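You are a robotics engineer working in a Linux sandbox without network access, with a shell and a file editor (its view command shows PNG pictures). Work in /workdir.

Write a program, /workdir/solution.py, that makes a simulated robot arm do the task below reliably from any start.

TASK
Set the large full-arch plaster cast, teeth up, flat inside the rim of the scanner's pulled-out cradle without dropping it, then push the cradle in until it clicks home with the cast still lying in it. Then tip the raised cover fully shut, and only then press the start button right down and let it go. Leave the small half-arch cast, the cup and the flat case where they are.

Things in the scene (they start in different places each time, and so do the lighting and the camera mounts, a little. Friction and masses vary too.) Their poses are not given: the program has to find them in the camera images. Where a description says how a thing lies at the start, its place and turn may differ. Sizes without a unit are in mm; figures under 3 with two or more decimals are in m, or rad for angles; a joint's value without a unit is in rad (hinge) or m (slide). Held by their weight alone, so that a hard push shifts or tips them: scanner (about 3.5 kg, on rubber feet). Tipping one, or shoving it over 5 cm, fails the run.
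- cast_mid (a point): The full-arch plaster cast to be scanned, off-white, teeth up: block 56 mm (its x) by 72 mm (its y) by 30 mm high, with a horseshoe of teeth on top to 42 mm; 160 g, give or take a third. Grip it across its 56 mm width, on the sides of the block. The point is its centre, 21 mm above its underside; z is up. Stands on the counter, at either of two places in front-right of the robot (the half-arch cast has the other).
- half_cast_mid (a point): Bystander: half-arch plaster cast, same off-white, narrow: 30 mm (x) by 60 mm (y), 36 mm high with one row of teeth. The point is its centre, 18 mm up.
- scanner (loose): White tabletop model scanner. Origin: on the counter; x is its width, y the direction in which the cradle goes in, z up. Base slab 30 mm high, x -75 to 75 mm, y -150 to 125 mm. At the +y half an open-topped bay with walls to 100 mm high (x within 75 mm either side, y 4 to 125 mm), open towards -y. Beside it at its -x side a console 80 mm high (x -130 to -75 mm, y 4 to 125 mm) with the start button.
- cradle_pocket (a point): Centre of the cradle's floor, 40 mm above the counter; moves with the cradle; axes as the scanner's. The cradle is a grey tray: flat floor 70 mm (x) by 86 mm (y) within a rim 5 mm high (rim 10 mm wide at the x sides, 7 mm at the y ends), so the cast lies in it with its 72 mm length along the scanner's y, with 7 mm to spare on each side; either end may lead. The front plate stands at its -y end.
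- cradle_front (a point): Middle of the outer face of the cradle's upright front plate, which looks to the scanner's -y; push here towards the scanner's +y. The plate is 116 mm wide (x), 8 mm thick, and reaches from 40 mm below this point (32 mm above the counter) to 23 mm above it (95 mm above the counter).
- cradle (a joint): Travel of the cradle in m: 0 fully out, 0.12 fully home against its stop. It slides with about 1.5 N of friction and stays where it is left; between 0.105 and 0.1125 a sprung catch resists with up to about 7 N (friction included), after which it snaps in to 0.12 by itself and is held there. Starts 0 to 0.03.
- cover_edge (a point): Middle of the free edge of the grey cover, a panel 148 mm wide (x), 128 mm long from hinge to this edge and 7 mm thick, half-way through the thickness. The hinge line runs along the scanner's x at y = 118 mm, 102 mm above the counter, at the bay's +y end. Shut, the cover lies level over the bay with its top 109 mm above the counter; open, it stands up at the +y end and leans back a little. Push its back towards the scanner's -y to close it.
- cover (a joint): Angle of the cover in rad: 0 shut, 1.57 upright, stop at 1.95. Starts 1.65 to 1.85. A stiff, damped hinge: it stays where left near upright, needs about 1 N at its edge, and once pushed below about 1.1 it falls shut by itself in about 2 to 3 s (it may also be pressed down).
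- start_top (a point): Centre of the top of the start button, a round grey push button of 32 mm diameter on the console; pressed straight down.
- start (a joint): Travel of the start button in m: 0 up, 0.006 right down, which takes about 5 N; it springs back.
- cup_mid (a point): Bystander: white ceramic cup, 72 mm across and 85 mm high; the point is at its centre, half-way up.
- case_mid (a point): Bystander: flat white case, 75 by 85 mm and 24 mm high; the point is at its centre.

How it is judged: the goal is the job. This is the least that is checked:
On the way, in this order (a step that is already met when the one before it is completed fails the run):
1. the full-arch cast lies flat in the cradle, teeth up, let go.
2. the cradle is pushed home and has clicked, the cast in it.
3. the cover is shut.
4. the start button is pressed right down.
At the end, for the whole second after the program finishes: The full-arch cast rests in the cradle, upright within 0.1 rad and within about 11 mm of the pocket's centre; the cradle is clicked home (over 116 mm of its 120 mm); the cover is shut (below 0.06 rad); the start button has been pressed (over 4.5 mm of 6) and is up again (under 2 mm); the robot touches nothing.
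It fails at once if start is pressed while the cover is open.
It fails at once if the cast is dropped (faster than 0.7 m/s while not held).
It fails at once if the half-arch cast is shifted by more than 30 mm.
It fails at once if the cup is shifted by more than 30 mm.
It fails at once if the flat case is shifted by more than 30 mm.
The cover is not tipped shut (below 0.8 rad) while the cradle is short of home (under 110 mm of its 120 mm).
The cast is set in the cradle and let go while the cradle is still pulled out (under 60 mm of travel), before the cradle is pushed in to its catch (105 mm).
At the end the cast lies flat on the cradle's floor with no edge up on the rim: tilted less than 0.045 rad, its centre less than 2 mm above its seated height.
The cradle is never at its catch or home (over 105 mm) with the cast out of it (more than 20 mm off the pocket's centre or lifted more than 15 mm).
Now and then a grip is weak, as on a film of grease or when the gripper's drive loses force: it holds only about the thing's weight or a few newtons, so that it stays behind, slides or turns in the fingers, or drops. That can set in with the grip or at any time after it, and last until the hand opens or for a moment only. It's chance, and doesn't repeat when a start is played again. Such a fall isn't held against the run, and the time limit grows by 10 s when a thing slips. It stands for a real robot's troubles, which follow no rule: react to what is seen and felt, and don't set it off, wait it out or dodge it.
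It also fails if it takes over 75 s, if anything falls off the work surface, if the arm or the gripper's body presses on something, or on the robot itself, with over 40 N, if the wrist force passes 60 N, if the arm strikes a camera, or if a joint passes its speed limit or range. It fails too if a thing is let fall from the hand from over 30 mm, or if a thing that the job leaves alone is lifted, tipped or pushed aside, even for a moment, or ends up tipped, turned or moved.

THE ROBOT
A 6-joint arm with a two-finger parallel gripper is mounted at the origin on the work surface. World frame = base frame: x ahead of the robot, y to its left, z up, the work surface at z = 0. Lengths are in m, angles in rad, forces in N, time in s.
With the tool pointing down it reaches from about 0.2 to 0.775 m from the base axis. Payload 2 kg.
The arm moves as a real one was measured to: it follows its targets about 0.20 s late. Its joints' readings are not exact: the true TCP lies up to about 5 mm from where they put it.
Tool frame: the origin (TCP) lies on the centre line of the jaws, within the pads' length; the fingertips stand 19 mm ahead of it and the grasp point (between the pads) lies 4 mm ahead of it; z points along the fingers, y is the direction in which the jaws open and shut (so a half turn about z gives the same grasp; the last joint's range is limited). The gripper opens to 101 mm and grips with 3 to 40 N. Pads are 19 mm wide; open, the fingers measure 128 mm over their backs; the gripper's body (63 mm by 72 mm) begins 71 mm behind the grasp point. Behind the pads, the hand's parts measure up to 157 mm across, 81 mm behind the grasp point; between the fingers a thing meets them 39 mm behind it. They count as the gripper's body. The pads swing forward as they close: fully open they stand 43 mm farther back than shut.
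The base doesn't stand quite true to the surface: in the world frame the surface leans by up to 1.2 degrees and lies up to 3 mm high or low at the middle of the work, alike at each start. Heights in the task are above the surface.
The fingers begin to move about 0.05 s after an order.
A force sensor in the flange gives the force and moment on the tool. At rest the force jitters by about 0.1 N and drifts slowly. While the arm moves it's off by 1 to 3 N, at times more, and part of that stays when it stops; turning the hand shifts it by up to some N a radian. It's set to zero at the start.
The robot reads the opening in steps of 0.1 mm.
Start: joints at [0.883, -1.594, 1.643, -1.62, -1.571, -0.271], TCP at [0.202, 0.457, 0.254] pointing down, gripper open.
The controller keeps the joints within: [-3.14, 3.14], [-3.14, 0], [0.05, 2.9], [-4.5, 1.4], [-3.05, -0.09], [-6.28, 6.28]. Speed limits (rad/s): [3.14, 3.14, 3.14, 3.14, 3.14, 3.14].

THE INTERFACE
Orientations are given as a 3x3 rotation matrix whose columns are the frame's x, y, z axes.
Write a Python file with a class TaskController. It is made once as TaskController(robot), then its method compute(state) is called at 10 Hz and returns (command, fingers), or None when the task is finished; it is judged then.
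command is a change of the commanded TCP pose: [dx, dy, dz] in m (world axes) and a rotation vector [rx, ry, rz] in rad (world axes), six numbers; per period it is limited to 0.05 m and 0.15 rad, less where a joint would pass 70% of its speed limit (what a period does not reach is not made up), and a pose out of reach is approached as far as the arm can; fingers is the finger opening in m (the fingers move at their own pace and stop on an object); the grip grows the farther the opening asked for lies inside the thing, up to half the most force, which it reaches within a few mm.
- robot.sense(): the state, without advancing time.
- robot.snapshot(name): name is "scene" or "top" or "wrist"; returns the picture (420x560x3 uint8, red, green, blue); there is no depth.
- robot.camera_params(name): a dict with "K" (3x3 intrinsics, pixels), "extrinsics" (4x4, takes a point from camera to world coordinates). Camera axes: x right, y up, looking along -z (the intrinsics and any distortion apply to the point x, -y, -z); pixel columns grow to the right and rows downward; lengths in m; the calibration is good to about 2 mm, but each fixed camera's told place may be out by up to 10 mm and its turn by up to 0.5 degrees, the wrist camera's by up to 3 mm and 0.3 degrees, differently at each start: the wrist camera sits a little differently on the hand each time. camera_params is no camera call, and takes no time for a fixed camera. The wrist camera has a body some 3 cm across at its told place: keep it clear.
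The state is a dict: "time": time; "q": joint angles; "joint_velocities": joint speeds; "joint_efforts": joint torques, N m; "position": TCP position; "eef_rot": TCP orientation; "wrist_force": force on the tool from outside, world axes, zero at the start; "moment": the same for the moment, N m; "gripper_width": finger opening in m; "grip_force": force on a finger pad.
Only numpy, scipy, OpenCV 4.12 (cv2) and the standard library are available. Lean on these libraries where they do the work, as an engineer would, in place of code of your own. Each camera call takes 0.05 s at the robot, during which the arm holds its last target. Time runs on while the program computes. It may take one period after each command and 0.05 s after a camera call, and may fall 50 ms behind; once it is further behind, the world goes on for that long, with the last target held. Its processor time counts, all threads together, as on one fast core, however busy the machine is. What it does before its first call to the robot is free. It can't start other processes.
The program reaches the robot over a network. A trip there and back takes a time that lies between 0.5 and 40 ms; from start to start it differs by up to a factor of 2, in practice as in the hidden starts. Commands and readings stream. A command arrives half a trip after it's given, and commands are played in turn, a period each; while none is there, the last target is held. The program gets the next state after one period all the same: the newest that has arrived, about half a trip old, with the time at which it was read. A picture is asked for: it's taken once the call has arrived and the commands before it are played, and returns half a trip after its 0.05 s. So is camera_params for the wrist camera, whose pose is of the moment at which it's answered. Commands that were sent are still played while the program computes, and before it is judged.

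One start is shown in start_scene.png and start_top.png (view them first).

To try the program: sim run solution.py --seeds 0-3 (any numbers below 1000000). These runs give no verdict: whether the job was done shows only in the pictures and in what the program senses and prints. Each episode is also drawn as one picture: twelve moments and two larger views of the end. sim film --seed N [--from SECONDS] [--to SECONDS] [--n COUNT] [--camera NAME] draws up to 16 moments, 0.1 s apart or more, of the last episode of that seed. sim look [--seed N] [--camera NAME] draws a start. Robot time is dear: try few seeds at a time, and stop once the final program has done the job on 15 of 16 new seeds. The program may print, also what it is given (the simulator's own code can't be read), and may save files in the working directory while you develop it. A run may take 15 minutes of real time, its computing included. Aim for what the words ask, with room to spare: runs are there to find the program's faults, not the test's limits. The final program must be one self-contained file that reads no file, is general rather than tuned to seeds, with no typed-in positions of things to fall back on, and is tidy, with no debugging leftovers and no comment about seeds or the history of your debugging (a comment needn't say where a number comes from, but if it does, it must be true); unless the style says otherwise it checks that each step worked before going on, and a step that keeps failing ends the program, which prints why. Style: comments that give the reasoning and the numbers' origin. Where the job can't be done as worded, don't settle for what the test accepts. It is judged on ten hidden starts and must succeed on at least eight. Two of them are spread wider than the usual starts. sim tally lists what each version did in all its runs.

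View /workdir/start_scene.png

View /workdir/start_top.png

```bash
cd /workdir; ls -la; sim --help; sim run --help; sim look --help; sim film --help; nproc; python3 -c "import numpy,scipy,cv2;print(numpy.__version__,scipy.__version__)"
```

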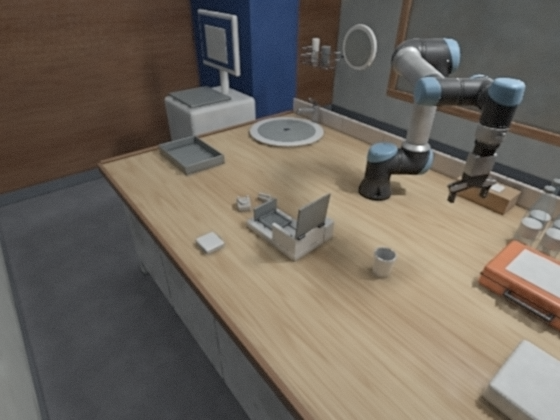

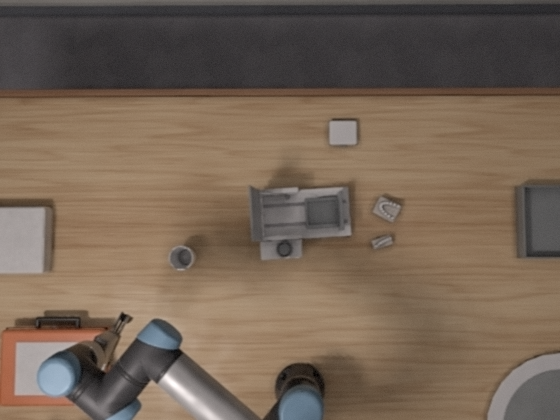

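```text
total 588
drwxr-xr-x  3 agent agent   4096 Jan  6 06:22 .
drwxr-xr-x 23 root  root    4096 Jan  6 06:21 ..
drwxr-xr-x  2 agent agent   4096 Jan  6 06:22 pics
-rw-r--r--  1 agent agent 307575 Jan  1  1970 start_scene.png
-rw-r--r--  1 agent agent 276525 Jan  1  1970 start_top.png
usage: sim [-h] {run,look,film,tally} ...

positional arguments:
  {run,look,film,tally}

options:
  -h, --help            show this help message and exit
usage: sim run [-h] [--seeds SEEDS] [--film] program

positional arguments:
  program

options:
  -h, --help     show this help message and exit
  --seeds SEEDS
  --film
usage: sim look [-h] [--seed SEED] [--camera CAMERA]

options:
  -h, --help       show this help message and exit
  --seed SEED
  --camera CAMERA
usage: sim film [-h] [--seed SEED] [--from START] [--to STOP] [--n N]
                [--camera CAMERA]

options:
  -h, --help       show this help message and exit
  --seed SEED
  --from START
  --to STOP
  --n N
  --camera CAMERA
4
2.3.5 1.16.1
```

```bash
cd /workdir; for s in 0 1 2 3 4 5; do sim look --seed $s --camera top; done; sim look --seed 0 --camera wrist; ls pics
cat > probe.py <<'E'
import numpy as np, cv2
np.set_printoptions(precision=4,suppress=True)
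class TaskController:
    def __init__(s,robot):
        s.r=robot
        print(robot.sense())
        for c in ("scene","top","wrist"):
            print(c,robot.camera_params(c))
    def compute(s,st):
        return None
E
sim run probe.py --seeds 0
```

```text
picture: /workdir/pics/look_1.png
picture: /workdir/pics/look_2.png
picture: /workdir/pics/look_3.png
picture: /workdir/pics/look_4.png
picture: /workdir/pics/look_5.png
picture: /workdir/pics/look_6.png
picture: /workdir/pics/look_7.png
look_1.png
look_2.png
look_3.png
look_4.png
look_5.png
look_6.png
look_7.png
seed 0: ran (1.33 s)
  peaks (forces smoothed over 0.04 s; joint_speed as a share of its limit): {'wrist_N': 0.02, 'joint_speed': 0.0}
  printed:
    {'time': 0.0, 'q': array([ 0.8827, -1.5939,  1.6434, -1.6203, -1.5708, -0.2713]), 'joint_velocities': array([ 0.0017, -0.0008, -0.003 , -0.0008, -0.0022, -0.0004]), 'joint_efforts': array([  0.0943, -22.0017, -22.4803,  -2.3816,  -0.0024,   0.0014]), 'position': array([0.2024, 0.4572, 0.254 ]), 'eef_rot': array([[ 0.4048,  0.9144,  0.    ],
           [ 0.9144, -0.4048,  0.    ],
           [ 0.    ,  0.    , -1.    ]]), 'wrist_force': array([0., 0., 0.]), 'moment': array([-0.0001, -0.0011,  0.0007]), 'grip_force': 0.0, 'gripper_width': 0.1008}
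    scene {'K': array([[350.0038,   0.    , 281.9069],
           [  0.    , 350.0038, 210.7757],
           [  0.    ,   0.    ,   1.    ]]), 'extrinsics': array([[-0.7631, -0.3733,  0.5276,  1.1672],
           [ 0.6462, -0.4562,  0.6118,  0.7683],
           [ 0.0124,  0.8078,  0.5893,  0.8552],
           [ 0.    ,  0.    ,  0.    ,  1.    ]])}
    top {'K': array([[492.5358,   0.    , 287.142 ],
           [  0.    , 492.5358, 209.5536],
           [  0.    ,   0.    ,   1.    ]]), 'extrinsics': array([[-0.0102,  0.9968, -0.0792,  0.4409],
           [-0.9999, -0.0105, -0.004 ,  0.0064],
           [-0.0048,  0.0792,  0.9968,  1.5002],
           [ 0.    ,  0.    ,  0.    ,  1.    ]])}
    wrist {'K': array([[403.8271,   0.    , 281.5827],
           [  0.    , 403.8271, 222.335 ],
           [  0.    ,   0.    ,   1.    ]]), 'extrinsics': array([[ 0.9138,  0.3665,  0.1752,  0.2365],
           [-0.4062,  0.824 ,  0.3951,  0.5518],
           [ 0.0004, -0.4322,  0.9018,  0.4086],
           [ 0.    ,  0.    ,  0.    ,  1.    ]])}
1 run
```

```bash
cd /workdir; ls pics; python3 -c "
import cv2,numpy as np
I=[cv2.imread(f'pics/look_{i}.png') for i in range(1,7)]
print(I[0].shape)
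cv2.imwrite('m.png',np.vstack([np.hstack(I[:3]),np.hstack(I[3:])]))"
```

View /workdir/m.png

View /workdir/pics/look_7.png

```text
look_1.png
look_2.png
look_3.png
look_4.png
look_5.png
look_6.png
look_7.png
(420, 560, 3)
```

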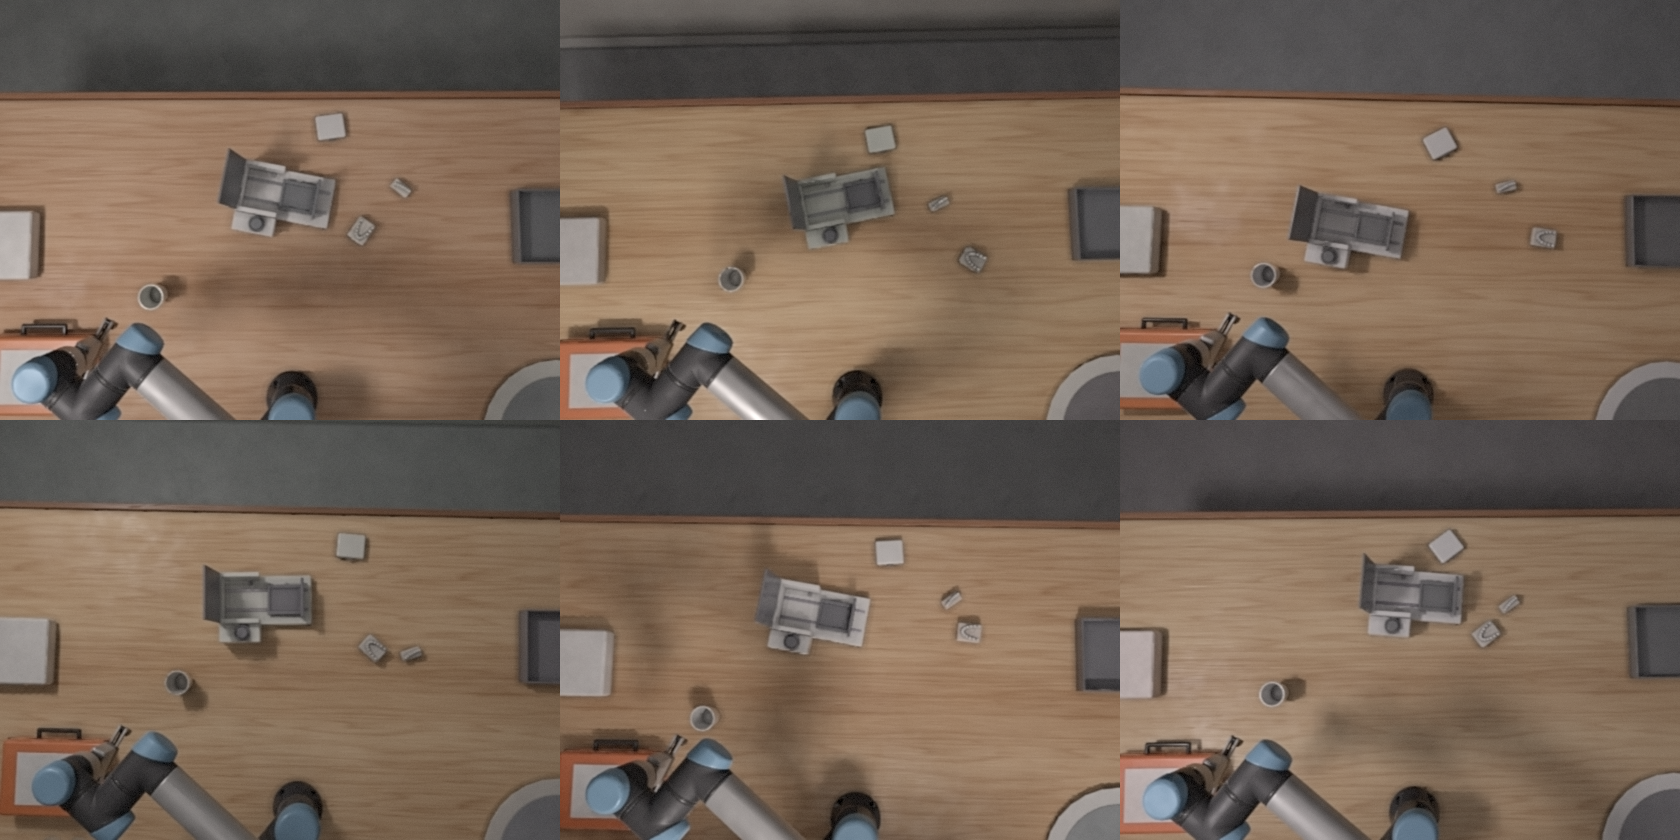

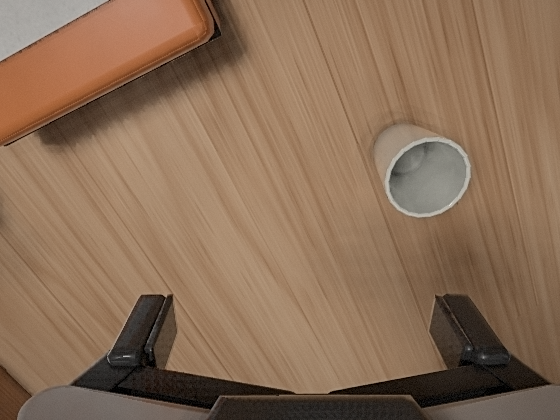

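```bash
cd /workdir; mkdir -p d; cat > probe.py <<'E'
import numpy as np, cv2, pickle
from scipy.spatial.transform import Rotation as Rot
np.set_printoptions(precision=4,suppress=True,linewidth=200)
def down(yaw):
    c,s=np.cos(yaw),np.sin(yaw)
    return np.array([[c,s,0],[s,-c,0],[0,0,-1.]])
class TaskController:
    def __init__(s,robot):
        s.r=robot; s.st=robot.sense(); s.p=s.st['position'].copy(); s.R=s.st['eef_rot'].copy(); s.g=0.101
        s.log=[]; s.gen=s.run()
    def snap(s,c):
        im=s.r.snapshot(c); s.log.append((c,im,s.r.camera_params(c),s.r.sense()))
    def move(s,p,R,v=.25,wait=6):
        d=np.array(p)-s.p; w=Rot.from_matrix(R@s.R.T).as_rotvec()
        n=int(max(np.linalg.norm(d)/v,np.linalg.norm(w)/.9)*15)+2
        u=np.linspace(0,1,n+1);u=u*u*(3-2*u)
        for k in np.diff(u): yield np.r_[d*k,w*k]
        s.p=np.array(p,float);s.R=R
        for i in range(wait):
            yield np.zeros(6)
        if wait: print('t',s.st['time'],'err',s.st['position']-s.p,'F',s.st['wrist_force'])
    def run(s):
        s.snap('top');s.snap('scene')
        R=down(np.pi/2)
        yield from s.move([.57,.0,.30],R); s.snap('wrist')
        yield from s.move([.57,-.06,.18],R); s.snap('wrist')
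        yield from s.move([.47,-.24,.18],R); s.snap('wrist')
        yield from s.move([.47,-.24,.10],R); s.snap('wrist')
        yield from s.move([.35,-.05,.10],R)
        for g in (.101,.08,.056,.03,0.):
            s.g=g
            yield from s.move([.35,-.05,s.p[2]+.025 if g<.1 else .03],R,wait=8); s.snap('wrist');s.snap('scene')
            f0=s.st['wrist_force'].copy()
            rows=[]
            while s.st['wrist_force'][2]-f0[2]<5 and s.p[2]>-.04:
                s.p[2]-=.001; yield np.array([0,0,-.001,0,0,0])
                rows.append((s.p[2],s.st['position'][2],s.st['wrist_force'][2]-f0[2]))
            for i in range(4):
                yield np.zeros(6); rows.append((s.p[2],s.st['position'][2],s.st['wrist_force'][2]-f0[2]))
            print(g,s.st['gripper_width']);print(np.array(rows[-8:]).T)
            yield from s.move(s.p+[0,0,.005],R,wait=0); 
            yield from s.move(s.p+[0,0,.02],R,wait=0); s.p=s.p
            d=-.0
            
        pickle.dump(s.log,open('d/p0.pkl','wb'))
    def compute(s,st):
        s.st=st
        c=next(s.gen,None)
        return None if c is None else (c,s.g)
E
sed -i 's/s.p\[2\]+.025 if g<.1 else .03/s.p[2]+.002 if g<.1 else .01/' probe.py
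sim run probe.py --seeds 0; ls pics
```

```text
seed 0: stopped at 17.32 s: the force at the wrist passed 60 N (17.32 s)
  peaks (forces smoothed over 0.04 s; joint_speed as a share of its limit): {'wrist_N': 62.69, 'joint_speed': 0.22}
  printed:
    t 4.45 err [-0.  0. -0.] F [-3.7931  0.7662 -0.8501]
    t 6.1667 err [-0.      0.      0.0001] F [-3.9113  0.7121 -0.2503]
    t 8.2833 err [ 0.      0.0001 -0.    ] F [-3.7119  0.5346  0.0018]
    t 9.6 err [-0.      0.      0.0001] F [-3.6985 -0.1831 -0.1581]
    t 11.8167 err [ 0.     -0.0001  0.    ] F [-3.2234 -0.0508 -0.4332]
    t 13.3167 err [-0. -0.  0.] F [-3.3462 -0.5822  0.3618]
seed 0 drawn, picture: /workdir/pics/film_2_0.png
1 run
film_2_0.png
look_1.png
look_2.png
look_3.png
look_4.png
look_5.png
look_6.png
look_7.png
```

```bash
cd /workdir; python3 - <<'E'
s=open('probe.py').read()
a=s.index("        for g in (.101");b=s.index("    def compute")
s=s[:a]+'''        for g,z in ((.101,-.017),(.08,.005),(.056,.016),(0.,.026)):
            yield from s.move([.35,-.05,z+.012],R,wait=0)
            s.g=g
            yield from s.move([.35,-.05,z],R,wait=12); s.snap('wrist');s.snap('scene')
            pickle.dump(s.log,open('d/p0.pkl','wb'))
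            f0=s.st['wrist_force'].copy()
            rows=[]
            while s.st['wrist_force'][2]-f0[2]<2.5 and s.p[2]>-.04:
                s.p[2]-=.00025; yield np.array([0,0,-.00025,0,0,0])
                rows.append((s.p[2]*1e3,s.st['position'][2]*1e3,s.st['wrist_force'][2]-f0[2]))
            for i in range(5):
                yield np.zeros(6); rows.append((s.p[2]*1e3,s.st['position'][2]*1e3,s.st['wrist_force'][2]-f0[2]))
            print(g,s.st['gripper_width']);print(np.array(rows[-9:]).T)
'''+s[b:]
open('probe.py','w').write(s)
E
sim run probe.py --seeds 0; python3 -c "
import pickle,cv2,numpy as np
L=pickle.load(open('d/p0.pkl','rb'))
W=[l[1][...,::-1] for l in L if l[0]=='wrist']
cv2.imwrite('m.png',np.vstack([np.hstack([cv2.resize(w,None,fx=1.7,fy=1.7,interpolation=cv2.INTER_CUBIC) for w in W[i:i+2]]) for i in (0,2)]))
S=[cv2.resize(l[1][100:240,290:477,::-1],(560,420),interpolation=cv2.INTER_CUBIC) for l in L[2:] if l[0]=='scene']
cv2.imwrite('m2.png',np.vstack([np.hstack(W[4:]),np.hstack(S)]))
"
```

View /workdir/m.png

View /workdir/m2.png

```text
seed 0: ran (36.55 s)
  peaks (forces smoothed over 0.04 s; joint_speed as a share of its limit): {'wrist_N': 31.25, 'joint_speed': 0.22}
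  printed:
    t 4.45 err [-0.  0. -0.] F [-3.7931  0.7662 -0.8501]
    t 6.1667 err [-0.      0.      0.0001] F [-3.9113  0.7121 -0.2503]
    t 8.2833 err [ 0.      0.0001 -0.    ] F [-3.7119  0.5346  0.0018]
    t 9.6 err [-0.      0.      0.0001] F [-3.6985 -0.1831 -0.1581]
    t 11.8167 err [ 0.     -0.0001  0.    ] F [-3.2234 -0.0508 -0.4332]
    t 14.0167 err [-0. -0. -0.] F [-4.6109 -0.096   0.311 ]
    0.101 0.1008
    [[-24.5    -24.75   -25.     -25.25   -25.25   -25.25   -25.25   -25.25   -25.25  ]
     [-23.9369 -24.1859 -24.4391 -24.6586 -24.757  -24.8046 -24.8238 -24.8339 -24.8303]
     [ -0.3394  -0.3956  -0.7423   4.8483  15.8162  21.9006  24.4569  25.2081  25.2495]]
    t 19.8167 err [-0.  0. -0.] F [-3.2486 -0.1962 -0.0107]
    0.08 0.080115
    [[-2.5    -2.75   -3.     -3.25   -3.25   -3.25   -3.25   -3.25   -3.25  ]
     [-1.9398 -2.1875 -2.4401 -2.6435 -2.7573 -2.8235 -2.8466 -2.8574 -2.8583]
     [ 0.5411  0.2918  0.185   5.4364 13.5279 18.4727 20.0488 20.9366 20.9806]]
    t 25.5167 err [-0.  0. -0.] F [-4.5976  1.0601  0.0018]
    0.056 0.05607
    [[ 8.75    8.5     8.25    8.      8.      8.      8.      8.      8.    ]
     [ 9.3103  9.063   8.811   8.6087  8.5074  8.458   8.4415  8.4318  8.4307]
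     [-0.0712  0.1141 -0.2653  5.1758 14.1178 18.6455 20.0563 21.2623 21.5317]]
    t 31.1167 err [-0. -0. -0.] F [-3.1599  0.1631 -0.0032]
    0.0 0.0
    [[18.25   18.     17.75   17.5    17.5    17.5    17.5    17.5    17.5   ]
     [18.8078 18.5642 18.3132 18.1058 18.0174 17.9869 17.9769 17.9705 17.968 ]
     [ 0.3343  0.7602  0.6034  4.9408 14.367  19.7658 21.6657 22.467  22.5165]]
seed 0 drawn, picture: /workdir/pics/film_3_0.png
1 run
```

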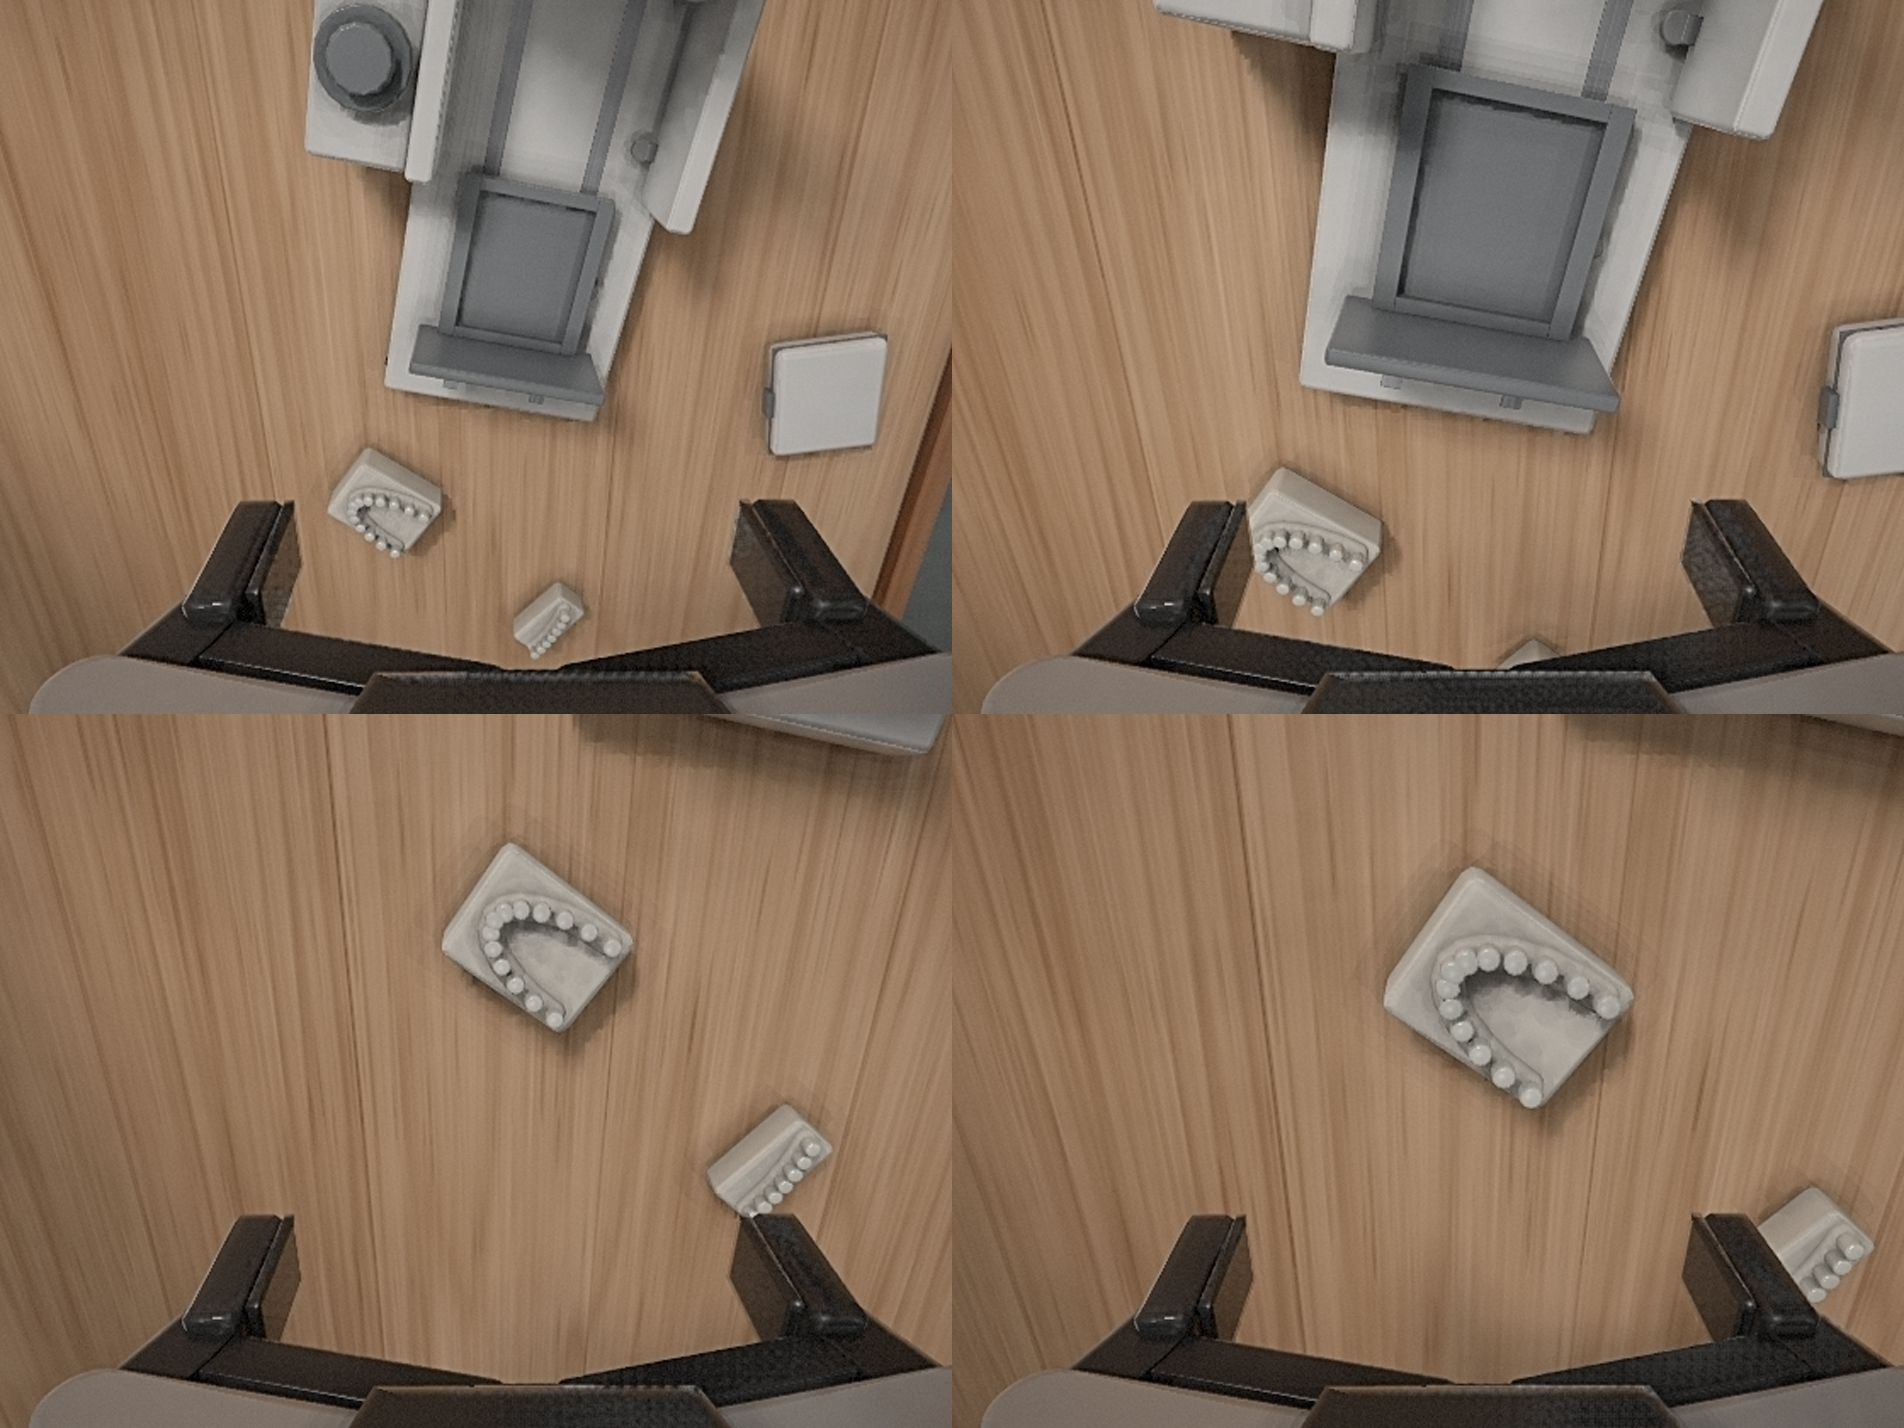

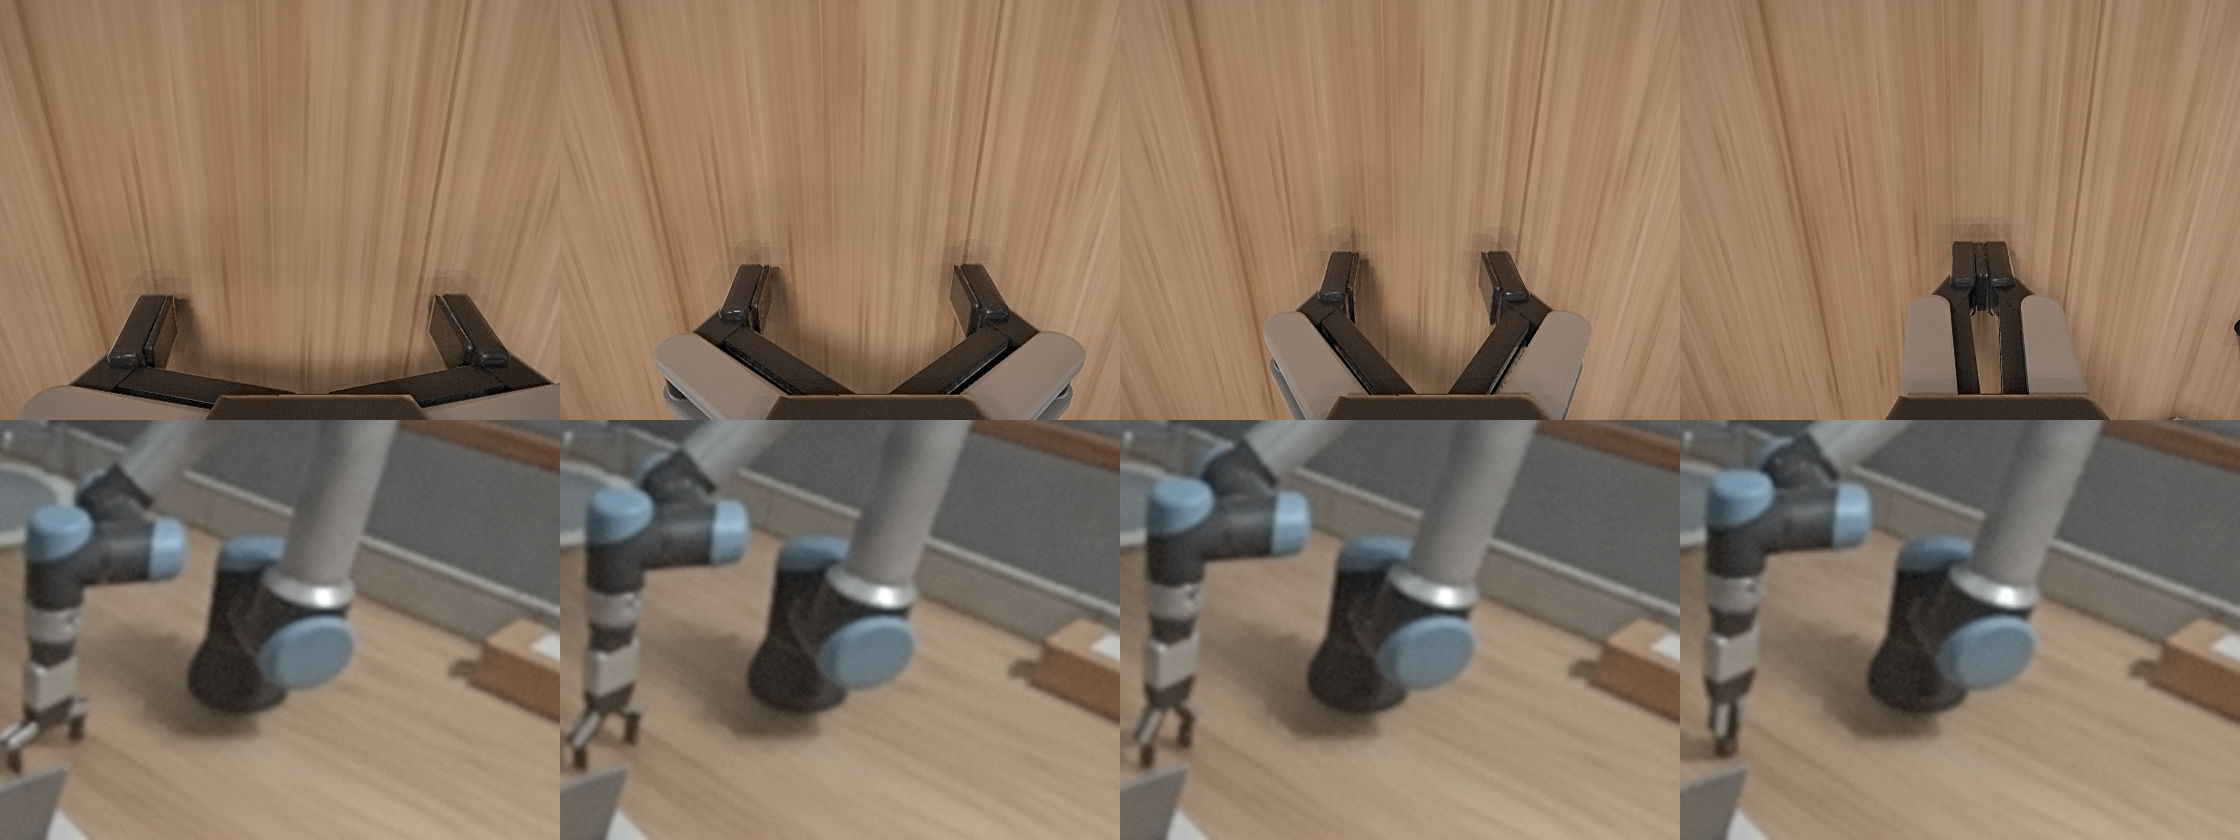

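```bash
cd /workdir; cat > t0.py <<'E'
import pickle,cv2,numpy as np
from scipy.optimize import least_squares
from scipy.spatial.transform import Rotation as Rot
np.set_printoptions(precision=4,suppress=True,linewidth=200)
L=pickle.load(open('d/p0.pkl','rb'))
W=[l for l in L if l[0]=='wrist']
for c,im,cp,st in W[:5]:
    T=np.eye(4);T[:3,:3]=st['eef_rot'];T[:3,3]=st['position']
    print((np.linalg.inv(T)@cp['extrinsics'])[:3].ravel())
def proj(cp,P):
    E=cp['extrinsics'];q=(P-E[:3,3])@E[:3,:3]*[1,-1,-1];u=q@cp['K'].T;return u[:2]/u[2]
def tri(*obs):
    r=least_squares(lambda P:np.concatenate([proj(W[i][2],P)-((np.array(u)-[952*(i%2),714*(i//2)]+.5)/1.7-.5) for i,u in obs]),[.55,0,.03]);print(r.x,r.fun);return r.x
tri((0,(385,385)),(1,(1300,385)));tri((0,(600,408)),(1,(1597,418)))
tri((0,(470,173)),(1,(1408,66)));tri((0,(614,199)),(1,(1633,106)))
tri((0,(410,372)),(1,(1326,362)));tri((0,(606,403)),(1,(1617,410)))
tri((2,(612,946)),(3,(1608,1006)));tri((2,(555,1020)),(3,(1531,1097)))
cv2.imwrite('m.png',np.hstack([cv2.resize(W[0][1][:260,160:460,::-1],None,fx=3.5,fy=3.5,interpolation=cv2.INTER_CUBIC),cv2.resize(L[0][1][140:270,210:400,::-1],None,fx=7,fy=7,interpolation=cv2.INTER_CUBIC)[:,:1000]]))
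E
python3 t0.py
```

View /workdir/m.png

```text
[-0.0015  0.9018  0.4322  0.1003  1.      0.0015  0.0003 -0.0071 -0.0004  0.4322 -0.9018 -0.1546]
[-0.0015  0.9018  0.4322  0.1003  1.      0.0015  0.0003 -0.0071 -0.0004  0.4322 -0.9018 -0.1546]
[-0.0015  0.9018  0.4322  0.1003  1.      0.0015  0.0003 -0.0071 -0.0004  0.4322 -0.9018 -0.1546]
[-0.0015  0.9018  0.4322  0.1003  1.      0.0015  0.0003 -0.0071 -0.0004  0.4322 -0.9018 -0.1546]
[-0.0015  0.9018  0.4322  0.1003  1.      0.0015  0.0003 -0.0071 -0.0004  0.4322 -0.9018 -0.1546]
[ 0.4974 -0.1103  0.027 ] [-0.022   0.5271  0.0158 -0.3787]
[ 0.6489 -0.1316  0.0225] [-0.1437  0.88    0.1043 -0.6391]
[0.5551 0.0345 0.0377] [-2.5535  0.1607  1.7067 -0.1074]
[0.6433 0.0199 0.0412] [ 0.2433  0.1725 -0.1632 -0.1158]
[ 0.5235 -0.0652  0.1004] [ 0.0488 -0.1862 -0.0321  0.1223]
[ 0.6407 -0.096   0.0809] [-0.0251  0.2342  0.0171 -0.1597]
[ 0.5193 -0.2096  0.0451] [ 0.0307 -0.0224 -0.0231  0.0169]
[ 0.4975 -0.2447  0.0395] [ 0.2819 -0.0845 -0.2166  0.0649]
```

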